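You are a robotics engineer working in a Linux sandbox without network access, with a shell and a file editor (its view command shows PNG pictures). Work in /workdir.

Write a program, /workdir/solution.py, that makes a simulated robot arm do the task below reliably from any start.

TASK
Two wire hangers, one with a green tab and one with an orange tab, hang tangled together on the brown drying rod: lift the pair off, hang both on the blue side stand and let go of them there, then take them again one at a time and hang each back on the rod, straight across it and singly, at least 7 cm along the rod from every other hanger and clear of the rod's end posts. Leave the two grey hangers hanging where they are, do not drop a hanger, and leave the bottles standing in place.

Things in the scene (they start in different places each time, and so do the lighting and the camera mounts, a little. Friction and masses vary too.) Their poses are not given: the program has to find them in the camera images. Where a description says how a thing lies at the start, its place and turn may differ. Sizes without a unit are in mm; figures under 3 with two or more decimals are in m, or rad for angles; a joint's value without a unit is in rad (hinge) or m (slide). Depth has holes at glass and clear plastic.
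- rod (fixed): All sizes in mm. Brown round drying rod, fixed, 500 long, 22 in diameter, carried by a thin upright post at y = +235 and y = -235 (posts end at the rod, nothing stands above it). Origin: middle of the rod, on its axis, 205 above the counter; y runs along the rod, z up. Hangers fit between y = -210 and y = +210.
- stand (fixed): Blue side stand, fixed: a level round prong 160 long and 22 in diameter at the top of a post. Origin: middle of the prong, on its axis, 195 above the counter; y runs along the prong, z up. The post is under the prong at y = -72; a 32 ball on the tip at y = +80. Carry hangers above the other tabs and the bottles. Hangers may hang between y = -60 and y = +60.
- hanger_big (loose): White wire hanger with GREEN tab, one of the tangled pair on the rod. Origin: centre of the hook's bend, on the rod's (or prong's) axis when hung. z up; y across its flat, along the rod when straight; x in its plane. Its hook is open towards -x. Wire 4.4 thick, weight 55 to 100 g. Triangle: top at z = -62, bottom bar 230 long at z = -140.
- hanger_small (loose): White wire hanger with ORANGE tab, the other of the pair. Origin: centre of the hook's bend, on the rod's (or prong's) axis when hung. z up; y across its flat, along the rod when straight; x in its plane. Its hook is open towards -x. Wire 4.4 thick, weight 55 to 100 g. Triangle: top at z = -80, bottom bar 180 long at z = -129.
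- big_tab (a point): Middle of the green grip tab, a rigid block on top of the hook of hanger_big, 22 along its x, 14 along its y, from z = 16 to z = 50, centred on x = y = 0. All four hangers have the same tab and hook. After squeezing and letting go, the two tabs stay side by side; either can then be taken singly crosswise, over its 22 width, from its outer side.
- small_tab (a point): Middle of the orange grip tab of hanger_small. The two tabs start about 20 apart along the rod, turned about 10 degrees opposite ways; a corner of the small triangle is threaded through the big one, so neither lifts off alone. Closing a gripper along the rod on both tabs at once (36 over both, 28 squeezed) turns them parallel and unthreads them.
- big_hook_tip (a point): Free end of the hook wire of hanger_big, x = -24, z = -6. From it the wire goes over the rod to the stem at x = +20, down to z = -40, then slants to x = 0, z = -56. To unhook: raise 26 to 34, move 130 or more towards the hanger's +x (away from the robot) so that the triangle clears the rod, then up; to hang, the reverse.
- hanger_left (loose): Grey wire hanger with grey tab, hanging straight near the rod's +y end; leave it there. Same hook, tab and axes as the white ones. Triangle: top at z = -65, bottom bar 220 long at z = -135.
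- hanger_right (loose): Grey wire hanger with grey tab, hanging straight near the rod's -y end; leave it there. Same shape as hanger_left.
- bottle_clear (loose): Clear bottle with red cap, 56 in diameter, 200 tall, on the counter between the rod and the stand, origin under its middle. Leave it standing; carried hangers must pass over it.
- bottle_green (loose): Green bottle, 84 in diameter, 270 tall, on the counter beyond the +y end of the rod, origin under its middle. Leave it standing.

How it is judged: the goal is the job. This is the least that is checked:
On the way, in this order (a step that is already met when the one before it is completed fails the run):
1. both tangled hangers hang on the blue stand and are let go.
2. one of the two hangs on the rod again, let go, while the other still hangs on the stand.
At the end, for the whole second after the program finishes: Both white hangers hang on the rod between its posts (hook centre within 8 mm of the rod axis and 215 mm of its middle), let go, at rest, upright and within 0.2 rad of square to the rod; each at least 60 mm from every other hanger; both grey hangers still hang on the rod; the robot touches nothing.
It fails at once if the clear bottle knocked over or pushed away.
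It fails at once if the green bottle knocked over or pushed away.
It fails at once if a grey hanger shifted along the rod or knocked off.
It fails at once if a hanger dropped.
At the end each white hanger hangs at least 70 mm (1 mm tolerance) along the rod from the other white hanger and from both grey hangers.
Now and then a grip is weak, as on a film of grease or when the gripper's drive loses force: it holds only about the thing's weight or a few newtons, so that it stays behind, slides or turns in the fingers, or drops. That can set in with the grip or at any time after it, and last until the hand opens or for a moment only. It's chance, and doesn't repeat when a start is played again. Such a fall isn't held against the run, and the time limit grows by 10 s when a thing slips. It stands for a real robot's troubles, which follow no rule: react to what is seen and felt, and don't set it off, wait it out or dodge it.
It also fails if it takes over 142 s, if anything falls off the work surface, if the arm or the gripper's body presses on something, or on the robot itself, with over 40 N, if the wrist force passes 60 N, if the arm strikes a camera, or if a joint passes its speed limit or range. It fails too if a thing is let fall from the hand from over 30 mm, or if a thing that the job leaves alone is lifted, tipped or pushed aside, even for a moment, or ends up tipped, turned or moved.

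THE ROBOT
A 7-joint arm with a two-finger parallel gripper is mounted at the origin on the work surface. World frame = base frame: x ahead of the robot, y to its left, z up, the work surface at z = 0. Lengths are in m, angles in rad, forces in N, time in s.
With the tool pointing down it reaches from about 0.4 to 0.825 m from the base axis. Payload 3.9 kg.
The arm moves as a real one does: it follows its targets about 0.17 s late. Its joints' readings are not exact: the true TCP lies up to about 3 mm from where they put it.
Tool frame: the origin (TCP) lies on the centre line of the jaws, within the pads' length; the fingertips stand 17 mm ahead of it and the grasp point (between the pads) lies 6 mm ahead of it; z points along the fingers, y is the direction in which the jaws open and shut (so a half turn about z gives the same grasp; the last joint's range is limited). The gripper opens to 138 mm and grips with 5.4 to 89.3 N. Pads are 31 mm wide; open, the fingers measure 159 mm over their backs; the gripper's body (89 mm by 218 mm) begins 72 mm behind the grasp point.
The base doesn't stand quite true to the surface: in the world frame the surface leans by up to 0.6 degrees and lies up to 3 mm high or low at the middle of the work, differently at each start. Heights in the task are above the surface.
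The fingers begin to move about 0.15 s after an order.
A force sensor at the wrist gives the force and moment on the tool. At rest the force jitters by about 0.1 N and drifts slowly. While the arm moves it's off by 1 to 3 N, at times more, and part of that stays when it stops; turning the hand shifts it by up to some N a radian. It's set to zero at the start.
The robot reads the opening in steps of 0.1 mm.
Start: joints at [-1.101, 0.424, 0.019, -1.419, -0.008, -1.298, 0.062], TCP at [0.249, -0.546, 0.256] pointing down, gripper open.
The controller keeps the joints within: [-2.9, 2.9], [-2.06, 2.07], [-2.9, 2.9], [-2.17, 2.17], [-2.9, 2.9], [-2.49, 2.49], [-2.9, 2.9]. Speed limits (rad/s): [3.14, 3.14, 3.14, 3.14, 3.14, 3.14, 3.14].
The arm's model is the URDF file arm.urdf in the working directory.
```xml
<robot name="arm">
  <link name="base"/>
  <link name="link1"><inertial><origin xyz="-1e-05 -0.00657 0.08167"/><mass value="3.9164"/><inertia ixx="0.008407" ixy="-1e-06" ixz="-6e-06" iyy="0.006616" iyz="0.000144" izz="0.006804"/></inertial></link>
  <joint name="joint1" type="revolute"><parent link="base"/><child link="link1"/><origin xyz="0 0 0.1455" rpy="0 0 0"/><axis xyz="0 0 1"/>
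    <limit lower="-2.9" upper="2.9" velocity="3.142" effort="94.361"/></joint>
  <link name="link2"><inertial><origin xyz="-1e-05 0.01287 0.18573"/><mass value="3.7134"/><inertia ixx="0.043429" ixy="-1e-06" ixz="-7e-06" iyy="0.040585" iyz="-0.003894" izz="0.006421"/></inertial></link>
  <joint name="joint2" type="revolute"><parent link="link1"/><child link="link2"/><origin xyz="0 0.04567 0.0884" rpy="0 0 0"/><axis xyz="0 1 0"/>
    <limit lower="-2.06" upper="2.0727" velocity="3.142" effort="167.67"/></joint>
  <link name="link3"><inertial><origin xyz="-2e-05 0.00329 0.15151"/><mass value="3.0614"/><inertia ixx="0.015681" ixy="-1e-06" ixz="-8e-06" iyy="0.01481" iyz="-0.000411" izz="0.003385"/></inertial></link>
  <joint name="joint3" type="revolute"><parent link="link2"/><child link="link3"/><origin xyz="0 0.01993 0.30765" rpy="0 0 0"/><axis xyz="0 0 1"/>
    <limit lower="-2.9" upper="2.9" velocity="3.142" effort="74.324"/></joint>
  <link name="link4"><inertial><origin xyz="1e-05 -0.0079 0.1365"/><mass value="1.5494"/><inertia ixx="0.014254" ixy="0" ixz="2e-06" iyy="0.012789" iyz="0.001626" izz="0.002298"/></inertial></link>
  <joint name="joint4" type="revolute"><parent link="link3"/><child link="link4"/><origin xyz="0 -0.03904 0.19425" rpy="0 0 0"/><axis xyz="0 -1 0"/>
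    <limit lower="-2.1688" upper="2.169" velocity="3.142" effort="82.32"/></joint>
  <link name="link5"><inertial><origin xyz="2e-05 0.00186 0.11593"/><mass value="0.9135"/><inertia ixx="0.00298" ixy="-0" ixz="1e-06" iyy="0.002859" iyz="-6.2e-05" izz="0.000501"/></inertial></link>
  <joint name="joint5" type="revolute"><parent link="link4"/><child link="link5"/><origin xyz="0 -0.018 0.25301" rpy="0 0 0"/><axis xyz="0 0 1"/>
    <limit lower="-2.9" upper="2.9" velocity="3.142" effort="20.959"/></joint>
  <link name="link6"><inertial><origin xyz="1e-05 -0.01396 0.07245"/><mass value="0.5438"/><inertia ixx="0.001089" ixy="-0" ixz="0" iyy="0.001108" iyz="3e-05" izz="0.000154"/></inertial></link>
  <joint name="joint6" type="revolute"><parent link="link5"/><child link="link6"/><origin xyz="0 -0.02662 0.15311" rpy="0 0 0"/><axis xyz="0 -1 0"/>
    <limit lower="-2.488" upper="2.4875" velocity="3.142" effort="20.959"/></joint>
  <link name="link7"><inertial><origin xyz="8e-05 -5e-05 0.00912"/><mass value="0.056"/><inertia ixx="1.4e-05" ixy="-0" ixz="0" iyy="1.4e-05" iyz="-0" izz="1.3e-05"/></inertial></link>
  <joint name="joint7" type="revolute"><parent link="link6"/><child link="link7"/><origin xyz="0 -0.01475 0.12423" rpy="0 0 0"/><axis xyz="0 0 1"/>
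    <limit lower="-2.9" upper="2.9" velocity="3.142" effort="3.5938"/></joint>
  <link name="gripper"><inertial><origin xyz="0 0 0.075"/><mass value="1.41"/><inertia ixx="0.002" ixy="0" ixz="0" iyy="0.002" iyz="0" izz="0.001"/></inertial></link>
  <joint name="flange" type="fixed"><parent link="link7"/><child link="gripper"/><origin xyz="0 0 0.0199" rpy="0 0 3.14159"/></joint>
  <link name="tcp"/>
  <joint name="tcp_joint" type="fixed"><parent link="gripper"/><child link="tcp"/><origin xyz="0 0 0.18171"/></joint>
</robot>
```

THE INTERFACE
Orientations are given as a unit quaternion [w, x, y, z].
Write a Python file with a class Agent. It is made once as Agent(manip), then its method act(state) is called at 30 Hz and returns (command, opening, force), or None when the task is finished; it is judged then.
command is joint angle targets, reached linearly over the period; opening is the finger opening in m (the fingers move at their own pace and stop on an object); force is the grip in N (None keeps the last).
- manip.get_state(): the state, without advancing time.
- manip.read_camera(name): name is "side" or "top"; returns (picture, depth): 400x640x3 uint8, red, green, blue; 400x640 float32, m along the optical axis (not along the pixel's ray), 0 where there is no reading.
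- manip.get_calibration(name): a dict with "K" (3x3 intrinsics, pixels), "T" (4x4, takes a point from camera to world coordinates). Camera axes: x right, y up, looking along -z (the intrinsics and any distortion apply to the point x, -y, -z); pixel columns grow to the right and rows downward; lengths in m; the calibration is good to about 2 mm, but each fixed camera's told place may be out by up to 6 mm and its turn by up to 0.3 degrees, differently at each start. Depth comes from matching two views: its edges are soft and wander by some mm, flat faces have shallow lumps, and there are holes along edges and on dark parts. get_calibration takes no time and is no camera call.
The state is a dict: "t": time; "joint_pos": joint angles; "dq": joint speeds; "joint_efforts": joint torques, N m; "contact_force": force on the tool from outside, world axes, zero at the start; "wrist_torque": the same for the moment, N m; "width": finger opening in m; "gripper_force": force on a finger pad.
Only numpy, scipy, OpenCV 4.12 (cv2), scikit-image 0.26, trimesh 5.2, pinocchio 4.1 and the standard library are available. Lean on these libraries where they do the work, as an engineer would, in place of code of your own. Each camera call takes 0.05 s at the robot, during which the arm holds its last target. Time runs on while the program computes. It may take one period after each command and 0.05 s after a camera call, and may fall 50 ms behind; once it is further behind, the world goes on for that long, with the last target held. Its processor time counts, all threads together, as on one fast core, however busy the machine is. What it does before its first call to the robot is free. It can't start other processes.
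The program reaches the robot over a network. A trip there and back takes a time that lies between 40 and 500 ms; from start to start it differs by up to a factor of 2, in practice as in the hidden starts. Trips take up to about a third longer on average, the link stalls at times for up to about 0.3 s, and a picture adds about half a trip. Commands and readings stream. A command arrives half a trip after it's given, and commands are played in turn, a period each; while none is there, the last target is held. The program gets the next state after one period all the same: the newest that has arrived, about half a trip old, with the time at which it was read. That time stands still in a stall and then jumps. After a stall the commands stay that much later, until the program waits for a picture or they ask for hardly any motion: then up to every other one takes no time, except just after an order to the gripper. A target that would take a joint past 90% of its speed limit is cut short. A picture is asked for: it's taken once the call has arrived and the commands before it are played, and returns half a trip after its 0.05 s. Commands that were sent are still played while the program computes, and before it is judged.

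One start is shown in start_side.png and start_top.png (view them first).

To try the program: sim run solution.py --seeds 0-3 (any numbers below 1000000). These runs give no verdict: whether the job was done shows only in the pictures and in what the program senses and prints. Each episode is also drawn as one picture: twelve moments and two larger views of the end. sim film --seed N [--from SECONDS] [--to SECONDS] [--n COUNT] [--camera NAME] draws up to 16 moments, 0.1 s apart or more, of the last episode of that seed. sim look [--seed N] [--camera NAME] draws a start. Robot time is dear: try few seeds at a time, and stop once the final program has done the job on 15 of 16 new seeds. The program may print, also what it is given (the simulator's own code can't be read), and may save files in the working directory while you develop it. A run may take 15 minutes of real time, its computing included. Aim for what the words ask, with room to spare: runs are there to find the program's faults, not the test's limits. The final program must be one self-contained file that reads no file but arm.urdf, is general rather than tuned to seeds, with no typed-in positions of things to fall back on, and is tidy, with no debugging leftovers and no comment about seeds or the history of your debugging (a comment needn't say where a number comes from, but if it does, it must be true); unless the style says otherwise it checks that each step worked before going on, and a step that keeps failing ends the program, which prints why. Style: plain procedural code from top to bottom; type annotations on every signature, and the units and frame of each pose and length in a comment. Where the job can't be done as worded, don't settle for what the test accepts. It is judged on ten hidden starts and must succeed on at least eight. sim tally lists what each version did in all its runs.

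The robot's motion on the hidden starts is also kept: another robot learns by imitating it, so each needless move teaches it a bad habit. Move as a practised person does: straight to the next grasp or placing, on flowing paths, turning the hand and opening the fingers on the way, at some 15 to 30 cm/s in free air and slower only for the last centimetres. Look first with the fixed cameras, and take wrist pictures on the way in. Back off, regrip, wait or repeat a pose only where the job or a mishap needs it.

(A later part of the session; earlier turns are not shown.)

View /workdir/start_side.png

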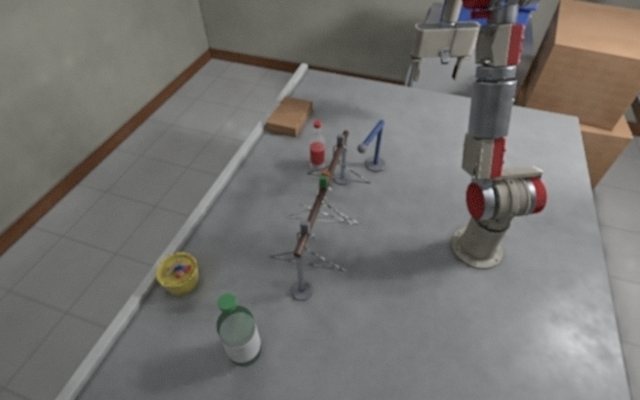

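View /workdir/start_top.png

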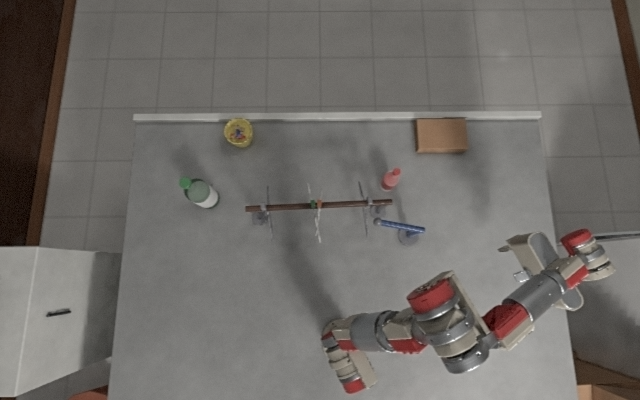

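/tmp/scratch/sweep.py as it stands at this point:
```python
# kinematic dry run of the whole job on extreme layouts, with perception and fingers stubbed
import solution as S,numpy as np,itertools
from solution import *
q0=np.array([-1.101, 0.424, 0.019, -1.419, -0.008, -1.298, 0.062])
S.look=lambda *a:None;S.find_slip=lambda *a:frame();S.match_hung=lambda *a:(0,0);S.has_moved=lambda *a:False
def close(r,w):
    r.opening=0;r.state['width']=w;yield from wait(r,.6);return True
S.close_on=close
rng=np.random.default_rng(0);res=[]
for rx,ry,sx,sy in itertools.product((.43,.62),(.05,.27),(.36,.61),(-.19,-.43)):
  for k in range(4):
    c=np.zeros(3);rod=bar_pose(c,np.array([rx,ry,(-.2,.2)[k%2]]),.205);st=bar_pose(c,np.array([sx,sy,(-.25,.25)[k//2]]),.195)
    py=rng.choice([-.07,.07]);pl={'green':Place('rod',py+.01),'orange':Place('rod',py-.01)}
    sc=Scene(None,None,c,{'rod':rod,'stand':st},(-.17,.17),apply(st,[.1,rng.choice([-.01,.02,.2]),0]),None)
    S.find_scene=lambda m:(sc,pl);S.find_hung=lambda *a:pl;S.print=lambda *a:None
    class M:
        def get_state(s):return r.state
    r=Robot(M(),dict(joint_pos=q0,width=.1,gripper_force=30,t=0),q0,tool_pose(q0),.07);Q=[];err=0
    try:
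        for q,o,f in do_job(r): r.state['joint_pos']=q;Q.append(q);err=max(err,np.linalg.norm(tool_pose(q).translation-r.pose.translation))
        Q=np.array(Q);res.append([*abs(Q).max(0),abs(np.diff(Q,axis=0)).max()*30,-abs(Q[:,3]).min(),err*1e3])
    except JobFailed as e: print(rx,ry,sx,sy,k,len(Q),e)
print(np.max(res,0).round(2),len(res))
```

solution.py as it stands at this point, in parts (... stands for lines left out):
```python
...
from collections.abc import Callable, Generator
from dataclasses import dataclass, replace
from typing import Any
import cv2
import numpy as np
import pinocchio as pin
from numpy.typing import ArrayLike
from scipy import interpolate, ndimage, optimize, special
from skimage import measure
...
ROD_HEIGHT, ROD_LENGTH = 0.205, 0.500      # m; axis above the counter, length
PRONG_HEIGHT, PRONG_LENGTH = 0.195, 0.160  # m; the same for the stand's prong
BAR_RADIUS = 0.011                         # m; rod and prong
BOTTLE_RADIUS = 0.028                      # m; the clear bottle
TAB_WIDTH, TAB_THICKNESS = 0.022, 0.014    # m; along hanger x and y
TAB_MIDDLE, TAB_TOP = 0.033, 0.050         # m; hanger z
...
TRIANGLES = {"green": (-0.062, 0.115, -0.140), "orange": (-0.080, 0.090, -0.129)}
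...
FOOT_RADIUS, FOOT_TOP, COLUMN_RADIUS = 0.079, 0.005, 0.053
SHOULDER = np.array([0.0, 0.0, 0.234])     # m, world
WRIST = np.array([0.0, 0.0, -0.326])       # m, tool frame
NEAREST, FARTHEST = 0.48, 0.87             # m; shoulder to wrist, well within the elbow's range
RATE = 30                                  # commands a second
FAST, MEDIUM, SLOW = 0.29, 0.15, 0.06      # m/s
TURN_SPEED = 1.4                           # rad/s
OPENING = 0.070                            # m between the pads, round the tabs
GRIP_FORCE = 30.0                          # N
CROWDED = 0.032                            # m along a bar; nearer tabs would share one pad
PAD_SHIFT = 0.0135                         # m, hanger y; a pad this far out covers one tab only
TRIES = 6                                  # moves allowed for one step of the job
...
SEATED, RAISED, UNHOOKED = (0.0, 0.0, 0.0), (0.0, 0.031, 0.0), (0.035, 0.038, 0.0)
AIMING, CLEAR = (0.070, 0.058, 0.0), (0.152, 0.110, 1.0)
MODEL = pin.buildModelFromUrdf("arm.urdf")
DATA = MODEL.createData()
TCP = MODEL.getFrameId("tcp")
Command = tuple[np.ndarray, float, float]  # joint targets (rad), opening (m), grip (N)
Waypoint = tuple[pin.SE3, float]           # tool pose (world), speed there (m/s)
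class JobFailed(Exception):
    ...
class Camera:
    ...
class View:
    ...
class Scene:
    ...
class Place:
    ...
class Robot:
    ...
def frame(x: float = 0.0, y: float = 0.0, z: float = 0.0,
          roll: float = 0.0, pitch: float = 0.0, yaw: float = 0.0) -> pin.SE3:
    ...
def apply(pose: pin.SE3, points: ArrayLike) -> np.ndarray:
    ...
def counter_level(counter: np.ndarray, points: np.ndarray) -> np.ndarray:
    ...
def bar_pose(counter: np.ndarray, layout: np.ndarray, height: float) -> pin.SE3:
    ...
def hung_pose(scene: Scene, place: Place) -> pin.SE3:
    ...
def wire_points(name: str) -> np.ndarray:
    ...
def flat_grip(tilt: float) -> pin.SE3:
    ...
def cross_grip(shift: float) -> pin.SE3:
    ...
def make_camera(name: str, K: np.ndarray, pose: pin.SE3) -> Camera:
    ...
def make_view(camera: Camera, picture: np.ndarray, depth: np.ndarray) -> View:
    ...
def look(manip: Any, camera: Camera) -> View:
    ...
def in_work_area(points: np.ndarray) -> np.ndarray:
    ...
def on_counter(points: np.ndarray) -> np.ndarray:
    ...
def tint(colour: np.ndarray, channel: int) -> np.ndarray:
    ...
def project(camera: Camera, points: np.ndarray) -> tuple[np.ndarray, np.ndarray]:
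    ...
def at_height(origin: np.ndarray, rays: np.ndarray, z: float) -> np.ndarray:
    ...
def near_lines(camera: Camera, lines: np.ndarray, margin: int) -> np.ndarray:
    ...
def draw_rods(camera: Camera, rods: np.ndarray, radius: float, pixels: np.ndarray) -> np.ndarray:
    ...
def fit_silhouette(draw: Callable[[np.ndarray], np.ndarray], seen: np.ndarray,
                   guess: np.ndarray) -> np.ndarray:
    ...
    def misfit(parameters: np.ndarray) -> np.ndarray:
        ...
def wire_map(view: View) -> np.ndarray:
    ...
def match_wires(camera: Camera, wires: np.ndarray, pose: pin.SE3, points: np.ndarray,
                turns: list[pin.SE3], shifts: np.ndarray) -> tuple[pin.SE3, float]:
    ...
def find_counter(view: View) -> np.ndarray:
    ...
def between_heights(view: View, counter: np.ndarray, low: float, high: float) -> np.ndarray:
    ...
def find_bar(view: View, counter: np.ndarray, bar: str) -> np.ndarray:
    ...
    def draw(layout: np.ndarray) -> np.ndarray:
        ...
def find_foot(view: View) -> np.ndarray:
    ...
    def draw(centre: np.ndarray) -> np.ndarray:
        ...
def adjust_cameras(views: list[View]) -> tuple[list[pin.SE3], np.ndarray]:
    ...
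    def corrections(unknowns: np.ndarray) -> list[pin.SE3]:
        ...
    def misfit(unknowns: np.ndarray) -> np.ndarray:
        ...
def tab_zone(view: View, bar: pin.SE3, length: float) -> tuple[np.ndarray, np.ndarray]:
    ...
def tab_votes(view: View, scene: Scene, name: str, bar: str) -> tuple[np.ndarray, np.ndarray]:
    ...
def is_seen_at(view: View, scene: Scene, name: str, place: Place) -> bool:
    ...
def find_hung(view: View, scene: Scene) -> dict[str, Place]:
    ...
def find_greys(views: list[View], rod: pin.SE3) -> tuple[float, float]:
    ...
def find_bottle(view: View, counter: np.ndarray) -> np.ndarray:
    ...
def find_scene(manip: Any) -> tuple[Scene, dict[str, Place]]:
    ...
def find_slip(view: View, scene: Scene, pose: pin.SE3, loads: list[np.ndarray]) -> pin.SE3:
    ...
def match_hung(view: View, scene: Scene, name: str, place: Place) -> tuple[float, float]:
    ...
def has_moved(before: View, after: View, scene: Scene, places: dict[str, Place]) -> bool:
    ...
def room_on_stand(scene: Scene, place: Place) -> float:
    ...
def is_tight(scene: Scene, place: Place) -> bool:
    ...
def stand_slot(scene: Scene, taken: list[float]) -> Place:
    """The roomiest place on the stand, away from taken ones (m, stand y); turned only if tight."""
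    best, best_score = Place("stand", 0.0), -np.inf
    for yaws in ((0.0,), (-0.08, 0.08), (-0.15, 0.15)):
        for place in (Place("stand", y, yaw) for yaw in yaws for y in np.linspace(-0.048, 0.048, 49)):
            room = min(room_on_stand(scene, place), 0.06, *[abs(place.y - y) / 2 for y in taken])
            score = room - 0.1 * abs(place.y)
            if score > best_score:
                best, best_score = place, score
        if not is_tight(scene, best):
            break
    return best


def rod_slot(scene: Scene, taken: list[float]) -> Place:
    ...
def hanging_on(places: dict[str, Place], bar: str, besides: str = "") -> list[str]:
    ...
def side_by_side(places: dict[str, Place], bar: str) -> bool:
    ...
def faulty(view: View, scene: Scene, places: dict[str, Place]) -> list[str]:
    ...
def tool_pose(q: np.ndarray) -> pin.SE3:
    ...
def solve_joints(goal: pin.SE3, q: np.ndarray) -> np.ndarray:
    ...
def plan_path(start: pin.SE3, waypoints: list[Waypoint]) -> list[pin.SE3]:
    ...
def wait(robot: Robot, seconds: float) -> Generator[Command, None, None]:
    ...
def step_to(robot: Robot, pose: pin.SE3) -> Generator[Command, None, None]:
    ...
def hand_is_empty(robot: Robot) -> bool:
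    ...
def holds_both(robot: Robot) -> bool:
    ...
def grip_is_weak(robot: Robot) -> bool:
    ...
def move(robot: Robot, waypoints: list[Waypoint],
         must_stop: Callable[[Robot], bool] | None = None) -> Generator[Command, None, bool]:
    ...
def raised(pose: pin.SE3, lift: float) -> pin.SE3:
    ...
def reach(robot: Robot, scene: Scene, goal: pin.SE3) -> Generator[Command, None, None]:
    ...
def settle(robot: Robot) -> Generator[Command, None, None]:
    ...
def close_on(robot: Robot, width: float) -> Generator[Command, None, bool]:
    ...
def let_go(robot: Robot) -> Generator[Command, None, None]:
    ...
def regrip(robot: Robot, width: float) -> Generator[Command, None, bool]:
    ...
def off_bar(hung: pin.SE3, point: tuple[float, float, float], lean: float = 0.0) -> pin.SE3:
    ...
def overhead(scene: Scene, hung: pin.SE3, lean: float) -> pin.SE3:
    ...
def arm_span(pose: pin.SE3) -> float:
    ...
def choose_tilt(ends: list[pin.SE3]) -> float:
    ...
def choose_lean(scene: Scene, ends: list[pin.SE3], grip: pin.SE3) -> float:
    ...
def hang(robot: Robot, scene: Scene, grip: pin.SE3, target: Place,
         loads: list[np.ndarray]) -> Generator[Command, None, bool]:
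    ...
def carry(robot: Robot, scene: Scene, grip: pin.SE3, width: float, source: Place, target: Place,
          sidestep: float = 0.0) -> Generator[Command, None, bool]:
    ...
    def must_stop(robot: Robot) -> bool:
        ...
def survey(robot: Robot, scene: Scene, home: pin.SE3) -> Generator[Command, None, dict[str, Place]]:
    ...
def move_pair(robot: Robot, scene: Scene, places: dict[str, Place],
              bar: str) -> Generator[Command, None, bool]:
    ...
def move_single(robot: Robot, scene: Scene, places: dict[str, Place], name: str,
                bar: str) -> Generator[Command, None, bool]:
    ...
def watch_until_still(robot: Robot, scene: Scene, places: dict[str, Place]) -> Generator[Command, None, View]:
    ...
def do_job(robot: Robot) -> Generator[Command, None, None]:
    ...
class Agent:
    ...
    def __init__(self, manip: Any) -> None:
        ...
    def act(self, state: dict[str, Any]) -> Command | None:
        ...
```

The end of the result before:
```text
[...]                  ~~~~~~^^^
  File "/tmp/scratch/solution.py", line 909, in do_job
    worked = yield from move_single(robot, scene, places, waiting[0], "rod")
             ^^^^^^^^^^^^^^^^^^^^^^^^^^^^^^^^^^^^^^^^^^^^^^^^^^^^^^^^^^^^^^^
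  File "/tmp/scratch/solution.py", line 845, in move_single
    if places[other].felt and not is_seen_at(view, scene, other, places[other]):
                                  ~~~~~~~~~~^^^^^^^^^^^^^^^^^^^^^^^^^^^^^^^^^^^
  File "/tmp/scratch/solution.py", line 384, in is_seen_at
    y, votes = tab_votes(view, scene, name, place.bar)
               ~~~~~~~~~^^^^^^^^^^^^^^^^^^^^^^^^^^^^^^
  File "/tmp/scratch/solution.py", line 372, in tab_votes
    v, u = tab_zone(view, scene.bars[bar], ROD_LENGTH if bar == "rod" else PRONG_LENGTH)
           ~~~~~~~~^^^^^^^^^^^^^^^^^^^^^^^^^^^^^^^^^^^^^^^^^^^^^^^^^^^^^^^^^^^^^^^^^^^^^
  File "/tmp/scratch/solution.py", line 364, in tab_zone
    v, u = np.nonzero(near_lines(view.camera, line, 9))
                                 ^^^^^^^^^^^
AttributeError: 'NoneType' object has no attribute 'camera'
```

```bash
cd /workdir; sed -i 's/np.linspace(-0.048, 0.048, 49)/np.linspace(-0.042, 0.042, 43)/; s/room_on_stand(scene, place), 0.06,/room_on_stand(scene, place), 0.05,/' solution.py; cp solution.py /tmp/scratch; (cd /tmp/scratch; sed -i 's/;S.has_moved=/;S.is_seen_at=lambda *a:True;S.has_moved=/' sweep.py; python sweep.py; python clr.py | grep -E '^(3001|3009|21|138|118|20) '); sim run solution.py --seeds 3001,21,138 | grep -v drawn; sim tally | tail -1; sim film --seed 3001 --from 9 --to 31 --n 16 --camera top
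```

```text
[ 1.1   0.86  0.48  2.08  0.56  1.81  2.74  1.43 -0.6   0.  ] 64
3001 rod [585. 115.] stand [ 544. -175.] bot [127. -11.  -0.] greys [-143.  189.] (-40, -0.15, 20) [(11, 'load', 'bottle', 14.1), (31, 'load', 'grey', 6.7)]
3009 rod [443.  10.] stand [ 596. -263.] bot [-179.    4.    1.] greys [-139.  198.] (42, 0.0, 47) [(37, 'fing', 'grey', 1.6), (42, 'cam', 'grey', 25.8)]
21 rod [515. 103.] stand [ 428. -202.] bot [110.  -9.  -0.] greys [-164.  160.] (22, 0.15, 18) [(12, 'load', 'bottle', 23.3), (27, 'load', 'grey', 6.9)]
138 rod [448. 136.] stand [ 520. -208.] bot [-67.   7.  -0.] greys [-143.  155.] (-36, 0.15, 25) [(17, 'load', 'bottle', 13.8), (25, 'fing', 'bottle', 12.4)]
118 rod [550. 198.] stand [ 374. -210.] bot [133.  -0.   1.] greys [-179.  179.] (42, 0.15, 34) [(27, 'load', 'bottle', 23.2), (29, 'load', 'grey', 25.2)]
20 rod [509.  87.] stand [ 380. -241.] bot [261.  24.  -0.] greys [-160.  154.] (-22, -0.08, 39) [(26, 'load', 'grey', 23.8), (34, 'load', 'bottle', 13.1)]
seed 3001: ran (39.07 s, 0.14 s of it while the program computed)
  peaks (forces smoothed over 0.04 s; joint_speed as a share of its limit): {'wrist_N': 16.71, 'joint_speed': 0.39}
  printed:
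    done: both white hangers hang singly on the rod
seed 21: ran (37.09 s, 0.2 s of it while the program computed)
  peaks (forces smoothed over 0.04 s; joint_speed as a share of its limit): {'wrist_N': 9.21, 'joint_speed': 0.37}
  printed:
    done: both white hangers hang singly on the rod
seed 138: ran (39.46 s, 0.17 s of it while the program computed)
  peaks (forces smoothed over 0.04 s; joint_speed as a share of its limit): {'wrist_N': 5.24, 'joint_speed': 0.38}
  printed:
    done: both white hangers hang singly on the rod
3 run
version 13, solution.py as it stands: 3 runs, on seeds 21,138,3001; peak wrist force 17 N, highest fall 0 mm, largest shift of a thing to be left alone 0 mm
picture: /workdir/pics/part_1_3001.png
```

View /workdir/pics/part_1_3001.png

```bash
cd /workdir && cat solution.py
```

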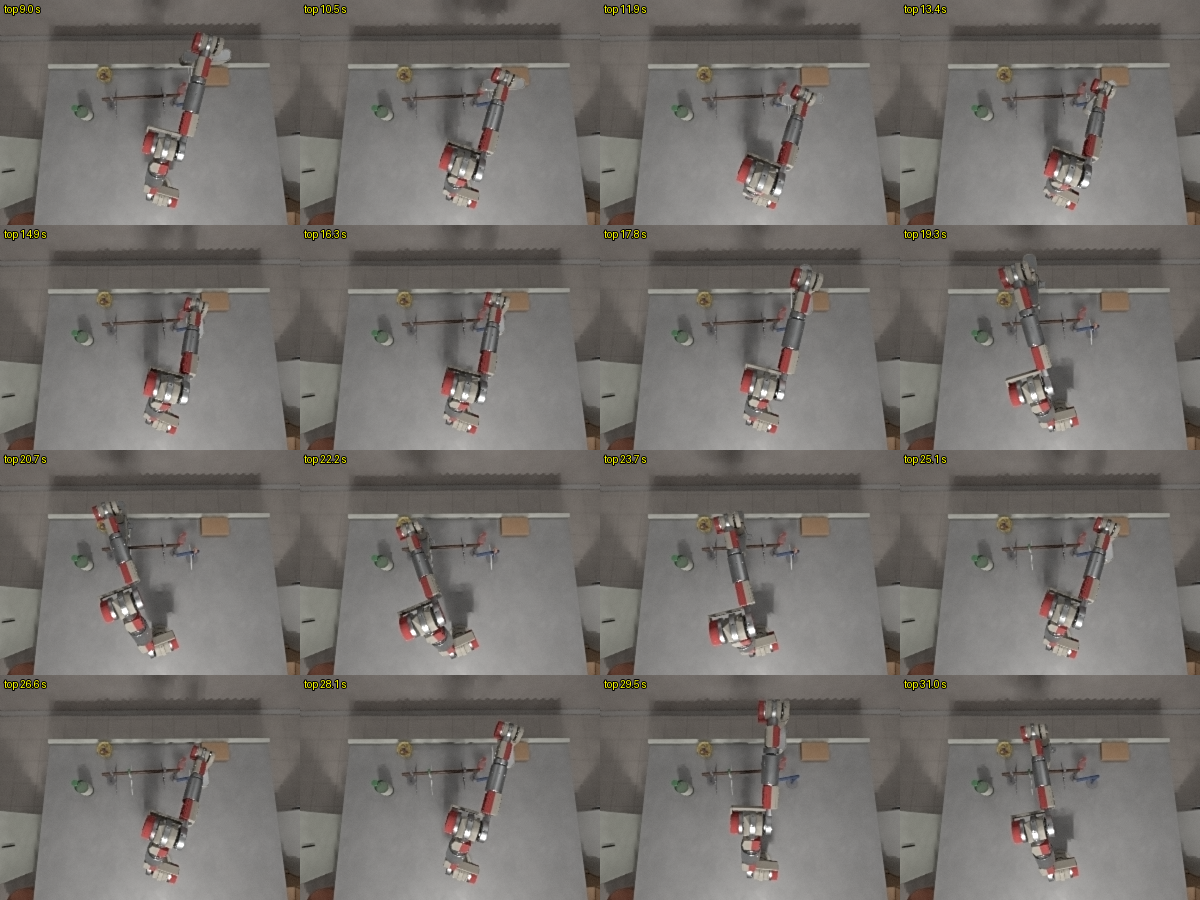

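```text
"""Move two tangled hangers from the rod to the side stand, then hang them back singly.

Units are m, rad, N and s. Poses are pin.SE3. The frames are:
  world   the robot's base: x ahead, y left, z up
  bar     the rod or the stand's prong: origin in its middle, y along it, x away from the robot
  hanger  origin in the hook's bend; for a hung hanger, the bar frame shifted along y
  tool    origin at the TCP, z along the fingers, y along the jaws' travel
"""
from collections.abc import Callable, Generator
from dataclasses import dataclass, replace
from typing import Any

import cv2
import numpy as np
import pinocchio as pin
from numpy.typing import ArrayLike
from scipy import interpolate, ndimage, optimize, special
from skimage import measure

# ---------------------------------------------------------------- sizes and settings

ROD_HEIGHT, ROD_LENGTH = 0.205, 0.500      # m; axis above the counter, length
PRONG_HEIGHT, PRONG_LENGTH = 0.195, 0.160  # m; the same for the stand's prong
BAR_RADIUS = 0.011                         # m; rod and prong
BOTTLE_RADIUS = 0.028                      # m; the clear bottle
TAB_WIDTH, TAB_THICKNESS = 0.022, 0.014    # m; along hanger x and y
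TAB_MIDDLE, TAB_TOP = 0.033, 0.050         # m; hanger z
# m, hanger frame: z of the triangle's top, half its base, z of its base
TRIANGLES = {"green": (-0.062, 0.115, -0.140), "orange": (-0.080, 0.090, -0.129)}
# m; the robot's own foot: its flange's radius, world z of the flange's top, its column's radius
FOOT_RADIUS, FOOT_TOP, COLUMN_RADIUS = 0.079, 0.005, 0.053
SHOULDER = np.array([0.0, 0.0, 0.234])     # m, world
WRIST = np.array([0.0, 0.0, -0.326])       # m, tool frame
NEAREST, FARTHEST = 0.48, 0.87             # m; shoulder to wrist, well within the elbow's range

RATE = 30                                  # commands a second
FAST, MEDIUM, SLOW = 0.29, 0.15, 0.06      # m/s
TURN_SPEED = 1.4                           # rad/s
OPENING = 0.070                            # m between the pads, round the tabs
GRIP_FORCE = 30.0                          # N
CROWDED = 0.032                            # m along a bar; nearer tabs would share one pad
PAD_SHIFT = 0.0135                         # m, hanger y; a pad this far out covers one tab only
TRIES = 6                                  # moves allowed for one step of the job

# The hanger's way off a bar, as spline control points: x and z of its origin (m, from where it
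# hangs, along its own axes) and the share of the outward lean it has there.
SEATED, RAISED, UNHOOKED = (0.0, 0.0, 0.0), (0.0, 0.031, 0.0), (0.035, 0.038, 0.0)
AIMING, CLEAR = (0.070, 0.058, 0.0), (0.152, 0.110, 1.0)

MODEL = pin.buildModelFromUrdf("arm.urdf")
DATA = MODEL.createData()
TCP = MODEL.getFrameId("tcp")

Command = tuple[np.ndarray, float, float]  # joint targets (rad), opening (m), grip (N)
Waypoint = tuple[pin.SE3, float]           # tool pose (world), speed there (m/s)


class JobFailed(Exception):
    """A step can't be done; the message says why."""


@dataclass
class Camera:
    name: str
    K: np.ndarray      # intrinsics, pixels
    pose: pin.SE3      # camera in the world
    rays: np.ndarray   # per pixel: world step (m) for 1 m of depth


@dataclass
class View:
    camera: Camera
    picture: np.ndarray
    depth: np.ndarray   # m along the optical axis, 0 for none
    points: np.ndarray  # per pixel, m, world
    colour: np.ndarray  # per pixel: shares of red, green and blue, equal on the counter


@dataclass
class Scene:
    top: Camera
    side: Camera
    counter: np.ndarray           # the counter's plane, see counter_level
    bars: dict[str, pin.SE3]      # "rod" and "stand", world
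    greys: tuple[float, float]    # m, rod y of the grey hangers, lower first
    bottle: np.ndarray            # m, world; the clear bottle's cap
    backdrop: np.ndarray          # wire_map of the first side picture


@dataclass
class Place:
    bar: str            # "rod" or "stand"
    y: float            # m, bar frame
    yaw: float = 0.0    # rad, from square to the bar
    felt: bool = False  # y is where the hand left it, which is more exact than a picture


@dataclass
class Robot:
    manip: Any
    state: dict[str, Any]  # the newest reading
    q: np.ndarray          # rad; the last joint target
    pose: pin.SE3          # the last tool target, world
    opening: float         # m; the last order to the fingers


# ---------------------------------------------------------------- geometry

def frame(x: float = 0.0, y: float = 0.0, z: float = 0.0,
          roll: float = 0.0, pitch: float = 0.0, yaw: float = 0.0) -> pin.SE3:
    """A pose from a shift (m) and a turn (rad) in its parent frame."""
    return pin.SE3(pin.rpy.rpyToMatrix(roll, pitch, yaw), np.array([x, y, z], float))


def apply(pose: pin.SE3, points: ArrayLike) -> np.ndarray:
    """Take points (m) from the pose's own frame to its parent frame."""
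    return np.asarray(points) @ pose.rotation.T + pose.translation


def counter_level(counter: np.ndarray, points: np.ndarray) -> np.ndarray:
    """World z (m) of the counter under points (world); counter = x slope, y slope, z at x = 0.5."""
    return counter[0] * (points[..., 0] - 0.5) + counter[1] * points[..., 1] + counter[2]


def bar_pose(counter: np.ndarray, layout: np.ndarray, height: float) -> pin.SE3:
    """World pose of a bar height (m) above the counter; layout = world x, y (m) and yaw (rad)."""
    z = counter_level(counter, layout) + height
    return frame(*layout[:2], z, roll=counter[1], pitch=-counter[0]) * frame(yaw=layout[2])


def hung_pose(scene: Scene, place: Place) -> pin.SE3:
    """World pose of a hanger hanging at a place."""
    return scene.bars[place.bar] * frame(y=place.y, yaw=place.yaw)


def wire_points(name: str) -> np.ndarray:
    """Points 6 mm apart on a hanger's stem and triangle (m, hanger frame)."""
    top, half, base = TRIANGLES[name]
    x, z = np.array([(0.020, -0.005), (0.020, -0.040), (0.0, -0.056), (0.0, top),
                     (half, base), (-half, base), (0.0, top)]).T
    along = np.r_[0.0, np.cumsum(np.hypot(np.diff(x), np.diff(z)))]
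    steps = np.arange(0.0, along[-1], 0.006)
    return np.c_[np.interp(steps, along, x), np.zeros(len(steps)), np.interp(steps, along, z)]


def flat_grip(tilt: float) -> pin.SE3:
    """Tool in the hanger frame, jaws along the bar, fingers tilted (rad) away from the robot."""
    return frame(z=0.036, pitch=-tilt) * frame(z=0.006, roll=np.pi)


def cross_grip(shift: float) -> pin.SE3:
    """Tool in the hanger frame, jaws across the bar, pads shifted along hanger y (m)."""
    return frame(y=shift, z=0.035, yaw=np.pi / 2) * frame(z=0.006, roll=np.pi)


# ---------------------------------------------------------------- pictures

def make_camera(name: str, K: np.ndarray, pose: pin.SE3) -> Camera:
    """A camera with intrinsics K (pixels) at a pose (world)."""
    v, u = np.mgrid[:400, :640]
    rays = np.dstack([(u - K[0, 2]) / K[0, 0], (K[1, 2] - v) / K[1, 1], -np.ones(u.shape)])
    return Camera(name, K, pose, (rays @ pose.rotation.T).astype(np.float32))


def make_view(camera: Camera, picture: np.ndarray, depth: np.ndarray) -> View:
    """Add world points and colours, balanced on the grey counter, to a picture."""
    points = camera.pose.translation.astype(np.float32) + camera.rays * depth[..., None]
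    grey = np.median(picture[::4, ::4][on_counter(points[::4, ::4])], axis=0)
    light = picture / grey.astype(np.float32)
    colour = light / (light[..., :1] + light[..., 1:2] + light[..., 2:] + 0.2)
    return View(camera, picture, depth, points, colour)


def look(manip: Any, camera: Camera) -> View:
    """Take a picture."""
    return make_view(camera, *manip.read_camera(camera.name))


def in_work_area(points: np.ndarray) -> np.ndarray:
    """Which points (m, world) are in front of the robot and within its reach."""
    return (points[..., 0] > 0.25) & (points[..., 0] < 0.85) & (np.abs(points[..., 1]) < 0.7)


def on_counter(points: np.ndarray) -> np.ndarray:
    """Which points (m, world) are about as low as the counter."""
    return in_work_area(points) & (np.abs(points[..., 2]) < 0.03)


def tint(colour: np.ndarray, channel: int) -> np.ndarray:
    """How far a channel (0 red, 1 green, 2 blue) stands out over the other two."""
    return colour[..., channel] - (colour[..., channel - 1] + colour[..., channel - 2]) / 2


def project(camera: Camera, points: np.ndarray) -> tuple[np.ndarray, np.ndarray]:
    """Pixels of points (m, world), and the scale at each (pixels per m)."""
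    local = apply(camera.pose.inverse(), points)
    scale = camera.K[0, 0] / -local[..., 2]
    return camera.K[:2, 2] + local[..., :2] * [1, -1] * scale[..., None], scale


def at_height(origin: np.ndarray, rays: np.ndarray, z: float) -> np.ndarray:
    """Where rays from an origin reach the height z (m, all in one frame)."""
    return origin + rays * (z - origin[2]) / rays[..., 2:]


def near_lines(camera: Camera, lines: np.ndarray, margin: int) -> np.ndarray:
    """Mask of the pixels within a margin (pixels) of some polylines (m, world)."""
    mask = np.zeros(camera.rays.shape[:2], np.uint8)
    pixels = np.round(project(camera, lines)[0]).astype(np.int32)
    return cv2.polylines(mask, list(pixels), False, 1, 2 * margin) > 0


def draw_rods(camera: Camera, rods: np.ndarray, radius: float, pixels: np.ndarray) -> np.ndarray:
    """Blurred silhouette, at some pixels, of round rods given by their ends (m, world)."""
    ends, scale = project(camera, rods)
    offset, axis = pixels[:, None] - ends[:, 0], ends[:, 1] - ends[:, 0]
    along = np.clip((offset * axis).sum(-1) / (axis * axis).sum(-1), 0.0, 1.0)
    away = np.linalg.norm(offset - along[..., None] * axis, axis=-1)
    half_width = radius * (scale[:, 0] + along * (scale[:, 1] - scale[:, 0]))
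    return special.ndtr((half_width - away) / 0.8).max(axis=1)


def fit_silhouette(draw: Callable[[np.ndarray], np.ndarray], seen: np.ndarray,
                   guess: np.ndarray) -> np.ndarray:
    """The parameters whose drawn silhouette best explains the seen values, at any contrast."""
    def misfit(parameters: np.ndarray) -> np.ndarray:
        basis = np.c_[draw(parameters), np.ones(len(seen))]
        return basis @ np.linalg.lstsq(basis, seen, rcond=None)[0] - seen

    return optimize.least_squares(misfit, guess, x_scale=0.003, xtol=1e-4, max_nfev=15).x


def wire_map(view: View) -> np.ndarray:
    """Per pixel, 0 to 1: is it on a thin line that is brighter or nearer than its surroundings?"""
    white = cv2.GaussianBlur(view.picture[..., 2].astype(np.float32), (0, 0), 0.6)
    bright = cv2.morphologyEx(white, cv2.MORPH_TOPHAT, np.ones((5, 5), np.uint8))
    near = cv2.morphologyEx(view.depth, cv2.MORPH_BLACKHAT, np.ones((7, 7), np.uint8)) > 0.025
    return (np.clip((bright - 2) / 12, 0, 1)
            + cv2.GaussianBlur(near.astype(np.float32), (0, 0), 1.0)) / 2


def match_wires(camera: Camera, wires: np.ndarray, pose: pin.SE3, points: np.ndarray,
                turns: list[pin.SE3], shifts: np.ndarray) -> tuple[pin.SE3, float]:
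    """The turn and shift (m) of points, all in the frame pose (world), best lying on a wire_map.

    Returns it as a pose in that frame, with the mean of the map under the points.
    """
    turned = np.array([apply(turn, points) for turn in turns])
    pixels, _ = project(camera, apply(pose, turned[:, None] + shifts[:, None]))
    pixels = pixels.reshape(-1, len(points), 2).astype(np.float32)
    scores = cv2.remap(wires, pixels, None, cv2.INTER_LINEAR).mean(axis=1)
    turn, shift = divmod(int(scores.argmax()), len(shifts))
    return frame(*shifts[shift]) * turns[turn], float(scores.max())


# ---------------------------------------------------------------- finding things

def find_counter(view: View) -> np.ndarray:
    """The counter's plane (see counter_level) as one camera sees it."""
    points = view.points[::4, ::4][on_counter(view.points[::4, ::4])]
    basis = np.c_[points[:, 0] - 0.5, points[:, 1], np.ones(len(points))]
    flat = np.ones(len(points), bool)
    for _ in range(3):
        counter = np.linalg.lstsq(basis[flat], points[flat, 2], rcond=None)[0]
        error = points[:, 2] - basis @ counter
        flat = np.abs(error) < 2.5 * error[flat].std()
    return counter


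def between_heights(view: View, counter: np.ndarray, low: float, high: float) -> np.ndarray:
    """Mask of the work area's pixels from low to high (m) above the counter."""
    height = view.points[..., 2] - counter_level(counter, view.points)
    return in_work_area(view.points) & (height > low) & (height < high)


def find_bar(view: View, counter: np.ndarray, bar: str) -> np.ndarray:
    """Layout (see bar_pose) of the rod or the stand: roughly by depth, then finely by colour."""
    # rods: the centre lines of the coloured parts (m, bar frame)
    if bar == "rod":
        hue, height, length = tint(view.colour, 0), ROD_HEIGHT, ROD_LENGTH
        rods = np.array([[(0, -0.241, 0), (0, 0.241, 0)]])
    else:
        hue, height, length = tint(view.colour, 2), PRONG_HEIGHT, PRONG_LENGTH
        rods = np.array([[(0, -0.071, 0), (0, 0.056, 0)], [(0, -0.072, 0), (0, -0.072, -0.18)]])
    mask = between_heights(view, counter, height - 0.02, height + 0.02) & (hue > 0.03) & (hue < 0.22)
    if mask.sum() < 30:
        raise JobFailed(f"the {view.camera.name} camera doesn't show the {bar}")

    xy = view.points[mask][:, :2].astype(float)
    line, inliers = measure.ransac(xy, measure.LineModelND, 2, 0.012, max_trials=40, rng=0)
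    axis = line.direction * np.sign(line.direction[1])
    along = np.sort((xy[inliers] - line.origin) @ axis)
    stops = np.searchsorted(along, along + length)
    first = np.argmax(stops - np.arange(len(along)))
    middle = line.origin + axis * (along[first] + along[stops[first] - 1]) / 2
    guess = np.r_[middle, np.arctan2(-axis[0], axis[1])]

    tabs = ndimage.binary_dilation(between_heights(view, counter, 0.228, 0.27), iterations=2)
    v, u = np.nonzero(near_lines(view.camera, apply(bar_pose(counter, guess, height), rods), 8) & ~tabs)

    def draw(layout: np.ndarray) -> np.ndarray:
        world_rods = apply(bar_pose(counter, layout, height), rods)
        return draw_rods(view.camera, world_rods, BAR_RADIUS, np.c_[u, v])

    return fit_silhouette(draw, np.minimum(hue[v, u], np.median(hue[mask])), guess)


def find_foot(view: View) -> np.ndarray:
    """Where the middle of the robot's beige foot seems to be (m, world), to check a camera by."""
    eye = view.camera.pose.translation
    xy = at_height(eye, view.camera.rays, FOOT_TOP)[..., :2]
    behind = xy @ -eye[:2] / np.linalg.norm(eye[:2])
    v, u = np.nonzero((np.hypot(xy[..., 0], xy[..., 1]) < 0.115) & (behind < 0.06))
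    beige = -tint(view.colour[v, u], 2)

    def draw(centre: np.ndarray) -> np.ndarray:
        flange = special.ndtr((FOOT_RADIUS - np.linalg.norm(xy[v, u] - centre, axis=1)) / 0.004)
        column = np.array([[(*centre, 0.02), (*centre, 0.3)]])
        return np.maximum(flange, draw_rods(view.camera, column, COLUMN_RADIUS, np.c_[u, v]))
< truncated lines 320-632 >
...turn frame(z=lift) * pose


def reach(robot: Robot, scene: Scene, goal: pin.SE3) -> Generator[Command, None, None]:
    """Bring the open hand down on a grip pose (world), passing over the tabs and the bottle."""
    robot.opening = OPENING
    here = robot.pose
    if np.linalg.norm(goal.translation - here.translation) < 0.04:
        yield from move(robot, [(raised(goal, 0.014), MEDIUM), (raised(goal, 0.010), SLOW), (goal, SLOW)])
        return
    cruise = scene.bars["rod"].translation[2] + TAB_TOP + 0.085  # m, world z of the tool
    waypoints = []
    if any(abs(apply(bar.inverse(), here.translation)[0]) < 0.06 for bar in scene.bars.values()):
        climb = max(cruise - here.translation[2], 0.0)
        waypoints = [(raised(here, 0.4 * climb), MEDIUM), (raised(here, climb), FAST)]
    yield from move(robot, waypoints + [(raised(goal, cruise - goal.translation[2]), FAST),
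                                        (raised(goal, 0.04), MEDIUM), (goal, SLOW)])


def settle(robot: Robot) -> Generator[Command, None, None]:
    """Wait, for a second at most, until the tool is within 2.5 mm of its target."""
    for _ in range(RATE):
        if np.linalg.norm(tool_pose(robot.state["joint_pos"]).translation - robot.pose.translation) < 0.0025:
            return
        yield from wait(robot, 0)


def close_on(robot: Robot, width: float) -> Generator[Command, None, bool]:
    """Close the fingers; True if they stop on something of this width (m)."""
    robot.opening = 0.0
    for _ in range(round(1.6 * RATE)):
        yield from wait(robot, 0)
        fits = abs(robot.state["width"] - width) < 0.003
        if fits and not grip_is_weak(robot):
            break
    if not fits:
        print(f"the fingers stopped at {robot.state['width'] * 1000:.0f} mm, not {width * 1000:.0f}")
    return fits


def let_go(robot: Robot) -> Generator[Command, None, None]:
    """Open the fingers, and stay until they are off the tab."""
    robot.opening = OPENING
    yield from wait(robot, 0.17)


def regrip(robot: Robot, width: float) -> Generator[Command, None, bool]:
    """Open, and close again on something of this width (m)."""
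    yield from let_go(robot)
    for _ in range(RATE):
        if robot.state["width"] > width + 0.005:
            break
        yield from wait(robot, 0)
    return (yield from close_on(robot, width))


# ---------------------------------------------------------------- carrying hangers

def off_bar(hung: pin.SE3, point: tuple[float, float, float], lean: float = 0.0) -> pin.SE3:
    """World pose of a hanger at a point of its way off the bar; lean (rad) swings it outward."""
    return hung * frame(pitch=-lean * point[2]) * frame(x=point[0], z=point[1])


def overhead(scene: Scene, hung: pin.SE3, lean: float) -> pin.SE3:
    """World pose of a hanger that has left the bar and risen 30 mm clear of the rod's tabs."""
    _, half, base = TRIANGLES["green"]
    z = scene.bars["rod"].translation[2] + TAB_TOP + 0.03 - base * np.cos(lean) + half * np.sin(lean)
    clear = off_bar(hung, CLEAR, lean)
    return raised(clear, z - clear.translation[2])


def arm_span(pose: pin.SE3) -> float:
    """Distance (m) from the shoulder to the wrist for a tool pose (world)."""
    return float(np.linalg.norm(apply(pose, WRIST) - SHOULDER))


def choose_tilt(ends: list[pin.SE3]) -> float:
    """A tilt (rad) for flat_grip that adds reach without cramping the arm at hung poses (world)."""
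    for tilt in np.arange(0.25, 0.0, -0.05):
        if all(arm_span(hung * flat_grip(tilt)) > NEAREST for hung in ends):
            return float(tilt)
    return 0.0


def choose_lean(scene: Scene, ends: list[pin.SE3], grip: pin.SE3) -> float:
    """The least lean (rad) that brings a carry between hung poses (world) within reach."""
    for lean in np.arange(0.0, 0.7, 0.03):
        if all(arm_span(overhead(scene, hung, lean) * grip) < FARTHEST for hung in ends):
            return float(lean)
    raise JobFailed("the way between the rod and the stand is out of reach")


def hang(robot: Robot, scene: Scene, grip: pin.SE3, target: Place,
         loads: list[np.ndarray]) -> Generator[Command, None, bool]:
    """From the aiming point: check the load (see find_slip), hook it on the bar and let go."""
    view = look(robot.manip, scene.side)
    held = tool_pose(robot.manip.get_state()["joint_pos"]) * grip.inverse()  # hanger, world
    slip = find_slip(view, scene, held, loads)
    hung, grip = hung_pose(scene, target), slip.inverse() * grip
    waypoints = [(off_bar(hung, UNHOOKED) * grip, MEDIUM), (off_bar(hung, RAISED) * grip, SLOW * 1.2),
                 (off_bar(hung, SEATED) * grip, SLOW * 0.7)]
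    if not slip.isIdentity(1e-6):
        print("the hanger has moved in the fingers; aiming anew")
        waypoints.insert(0, (off_bar(hung, AIMING) * grip, SLOW))
    if not (yield from move(robot, waypoints, hand_is_empty)):
        return False
    yield from wait(robot, 0.1)
    yield from let_go(robot)
    return True


def carry(robot: Robot, scene: Scene, grip: pin.SE3, width: float, source: Place, target: Place,
          sidestep: float = 0.0) -> Generator[Command, None, bool]:
    """Unhook the load and bring it to the target's aiming point; False if it was lost.

    grip is the tool in the hanger frame, width (m) the load's between the pads, and sidestep (m)
    how far along the bar it moves as it rises.
    """
    start, end = hung_pose(scene, source) * frame(y=sidestep), hung_pose(scene, target)
    way = [(off_bar(start, RAISED) * frame(y=-0.6 * sidestep), SLOW * 1.3),
           (off_bar(start, UNHOOKED), MEDIUM)]
    if source.bar != target.bar or abs(source.y - target.y) > 0.04:
        lean = choose_lean(scene, [start, end], grip)
        out, back = [MEDIUM * 0.8 if is_tight(scene, place) else FAST for place in (source, target)]
        way += [(off_bar(start, CLEAR, lean), out), (overhead(scene, start, lean), (out + FAST) / 2),
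                (overhead(scene, end, lean), (back + FAST) / 2), (off_bar(end, CLEAR, lean), back * 0.8)]
    way.append((off_bar(end, AIMING), MEDIUM))
    seated = robot.pose

    def must_stop(robot: Robot) -> bool:
        on_bar = np.linalg.norm(robot.pose.translation - seated.translation) < 0.013
        return hand_is_empty(robot) or (on_bar and grip_is_weak(robot))

    for attempt in range(3):
        if attempt and not (yield from regrip(robot, width)):
            return False
        if (yield from move(robot, [(pose * grip, speed) for pose, speed in way], must_stop)):
            return True
        if hand_is_empty(robot):
            print("the load has slipped out of the fingers")
            return False
        print(f"the grip feels weak ({robot.state['gripper_force']:.0f} N); setting the load back")
        yield from move(robot, [(seated, SLOW)])
    return False


def survey(robot: Robot, scene: Scene, home: pin.SE3) -> Generator[Command, None, dict[str, Place]]:
    """After a mishap: withdraw the hand, to home (world) if it is in the way, and find both hangers."""
    print("looking for the hangers again")
    yield from let_go(robot)
    climb = max(scene.bars["rod"].translation[2] + 0.15 - robot.pose.translation[2], 0.0)  # m
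    yield from move(robot, [(raised(robot.pose, climb), MEDIUM)])
    places = find_hung(look(robot.manip, scene.side), scene)
    if len(places) < 2:
        yield from move(robot, [(raised(home, 0.1), FAST)])
        for camera in (scene.side, scene.top):
            places |= find_hung(look(robot.manip, camera), scene)
    for name in TRIANGLES:
        if name not in places:
            raise JobFailed(f"the {name} hanger is on neither the rod nor the stand")
    return places


# ---------------------------------------------------------------- the job

def move_pair(robot: Robot, scene: Scene, places: dict[str, Place],
              bar: str) -> Generator[Command, None, bool]:
    """Squeeze both tabs together, and leave the pair on the stand; updates places if it works."""
    names = hanging_on(places, bar)
    source = Place(bar, (places["green"].y + places["orange"].y) / 2)
    target = source if bar == "stand" else stand_slot(scene, [])
    grip = flat_grip(choose_tilt([hung_pose(scene, source), hung_pose(scene, target)]))
    offsets = dict(zip(names, (TAB_THICKNESS / 2, -TAB_THICKNESS / 2)))  # m, hanger y
    yield from reach(robot, scene, hung_pose(scene, source) * grip)
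    yield from wait(robot, 0.1)
    if not (yield from close_on(robot, 2 * TAB_THICKNESS)):
        return False
    if bar == "stand":
        yield from let_go(robot)
    else:
        if not (yield from carry(robot, scene, grip, 2 * TAB_THICKNESS, source, target)):
            return False
        if holds_both(robot):
            loads = [np.vstack([wire_points(name)[::2] + (0, offsets[name], 0) for name in names])]
        else:
            print("one of the pair was lost; hanging up the other")
            loads = [wire_points(name) for name in names]
        if not (yield from hang(robot, scene, grip, target, loads)) or not holds_both(robot):
            return False
    places.update({name: replace(target, y=target.y + offsets[name], felt=True) for name in names})
    return True


def move_single(robot: Robot, scene: Scene, places: dict[str, Place], name: str,
                bar: str) -> Generator[Command, None, bool]:
    """Take one hanger crosswise and hang it on a bar; updates places if it works."""
    source = places[name]
    taken = [places[other].y for other in hanging_on(places, bar, besides=name)]
    target = rod_slot(scene, taken) if bar == "rod" else stand_slot(scene, taken)
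    neighbours = [places[other].y for other in hanging_on(places, source.bar, besides=name)]
    neighbours += scene.greys if source.bar == "rod" else []
    outward = sum(np.sign(source.y - y) for y in neighbours if abs(source.y - y) < CROWDED)
    grip = cross_grip(outward * PAD_SHIFT)
    yield from reach(robot, scene, hung_pose(scene, source) * grip)

    # The last hanger let go must be seen hanging. A grip beside another tab has to be exact, so
    # there the picture is taken while the arm settles; otherwise while the fingers close.
    if not outward:
        yield from wait(robot, 0.15)
        robot.opening = 0.0
        yield from wait(robot, 0)
    view = look(robot.manip, scene.side)
    for other in [name] if outward else hanging_on(places, bar, besides=name):
        if places[other].felt and not is_seen_at(view, scene, other, places[other]):
            print(f"the {other} hanger isn't seen where it was left")
            return False
    shift = 0.0  # m, hanger y: where the camera will see the hanger in the hand
    if outward:
        yield from settle(robot)
    else:
        shift, _ = match_hung(view, scene, name, source)
    if not (yield from close_on(robot, TAB_WIDTH)):
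        return False
    if outward:
        # Closing across the bar has pulled the settled hand towards where the bar really is.
        across = scene.bars[source.bar].rotation[:, 0]
        pull = across @ (tool_pose(robot.state["joint_pos"]).translation - robot.pose.translation)  # m
        scene.bars = {key: frame(*(pull * across)) * pose for key, pose in scene.bars.items()}

    sidestep = outward * 0.010  # m
    if source.bar == "stand" and room_on_stand(scene, replace(source, y=source.y + sidestep)) < 0.018:
        sidestep *= 0.2
    if not (yield from carry(robot, scene, grip, TAB_WIDTH, source, target, sidestep)):
        return False
    if not (yield from hang(robot, scene, grip, target, [wire_points(name) + (0, shift, 0)])):
        return False
    places[name] = replace(target, felt=True)
    return True


def watch_until_still(robot: Robot, scene: Scene, places: dict[str, Place]) -> Generator[Command, None, View]:
    """Wait, for 12 s at most, until the hangers have stopped swinging; returns the last view."""
    deadline = robot.state["t"] + 12.0
    yield from wait(robot, 0.2)
    view, still = look(robot.manip, scene.side), 0
    while still < 2 and robot.state["t"] < deadline:
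        yield from wait(robot, 0)
        before, view = view, look(robot.manip, scene.side)
        still = 0 if has_moved(before, view, scene, places) else still + 1
    return view


def do_job(robot: Robot) -> Generator[Command, None, None]:
    """The whole job, step by step. Raises JobFailed if a step keeps failing."""
    home = robot.pose  # tool, world; both cameras see the scene with the arm here
    scene, places = find_scene(robot.manip)

    # 1. Both onto the stand: as a pair, or singly if a mishap has parted them.
    for _ in range(TRIES):
        waiting = hanging_on(places, "rod")
        if not waiting:
            break
        if side_by_side(places, "rod"):
            worked = yield from move_pair(robot, scene, places, "rod")
        else:
            worked = yield from move_single(robot, scene, places, waiting[-1], "stand")
        if not worked:
            places = yield from survey(robot, scene, home)
    if hanging_on(places, "rod"):
        raise JobFailed("the hangers couldn't both be hung on the stand")

    # 2. Back onto the rod, one at a time, until a last look finds nothing to put right.
    for _ in range(TRIES + 3):
        waiting = hanging_on(places, "stand")
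        if side_by_side(places, "stand") and not places[waiting[0]].felt:
            worked = yield from move_pair(robot, scene, places, "stand")
        elif waiting:
            worked = yield from move_single(robot, scene, places, waiting[0], "rod")
        else:
            yield from move(robot, [(raised(robot.pose, 0.08), MEDIUM * 1.4)])
            view = yield from watch_until_still(robot, scene, places)
            places = find_hung(view, scene)
            worked = len(hanging_on(places, "rod")) == 2
            if worked:
                to_mend = faulty(view, scene, places)
                if not to_mend:
                    print("done: both white hangers hang singly on the rod")
                    return
                print(f"the {to_mend[0]} hanger hangs badly; hanging it again")
                worked = yield from move_single(robot, scene, places, to_mend[0], "rod")
        if not worked:
            places = yield from survey(robot, scene, home)
    raise JobFailed("the hangers couldn't both be hung well on the rod")


class Agent:
    """Hands the job's commands to the robot, one a period."""

    def __init__(self, manip: Any) -> None:
        state = manip.get_state()
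        q = np.array(state["joint_pos"], float)
        self.robot = Robot(manip, state, q, tool_pose(q), OPENING)
        self.commands = do_job(self.robot)

    def act(self, state: dict[str, Any]) -> Command | None:
        self.robot.state = state
        try:
            return next(self.commands, None)
        except JobFailed as reason:
            print(f"giving up: {reason}")
            return None
```

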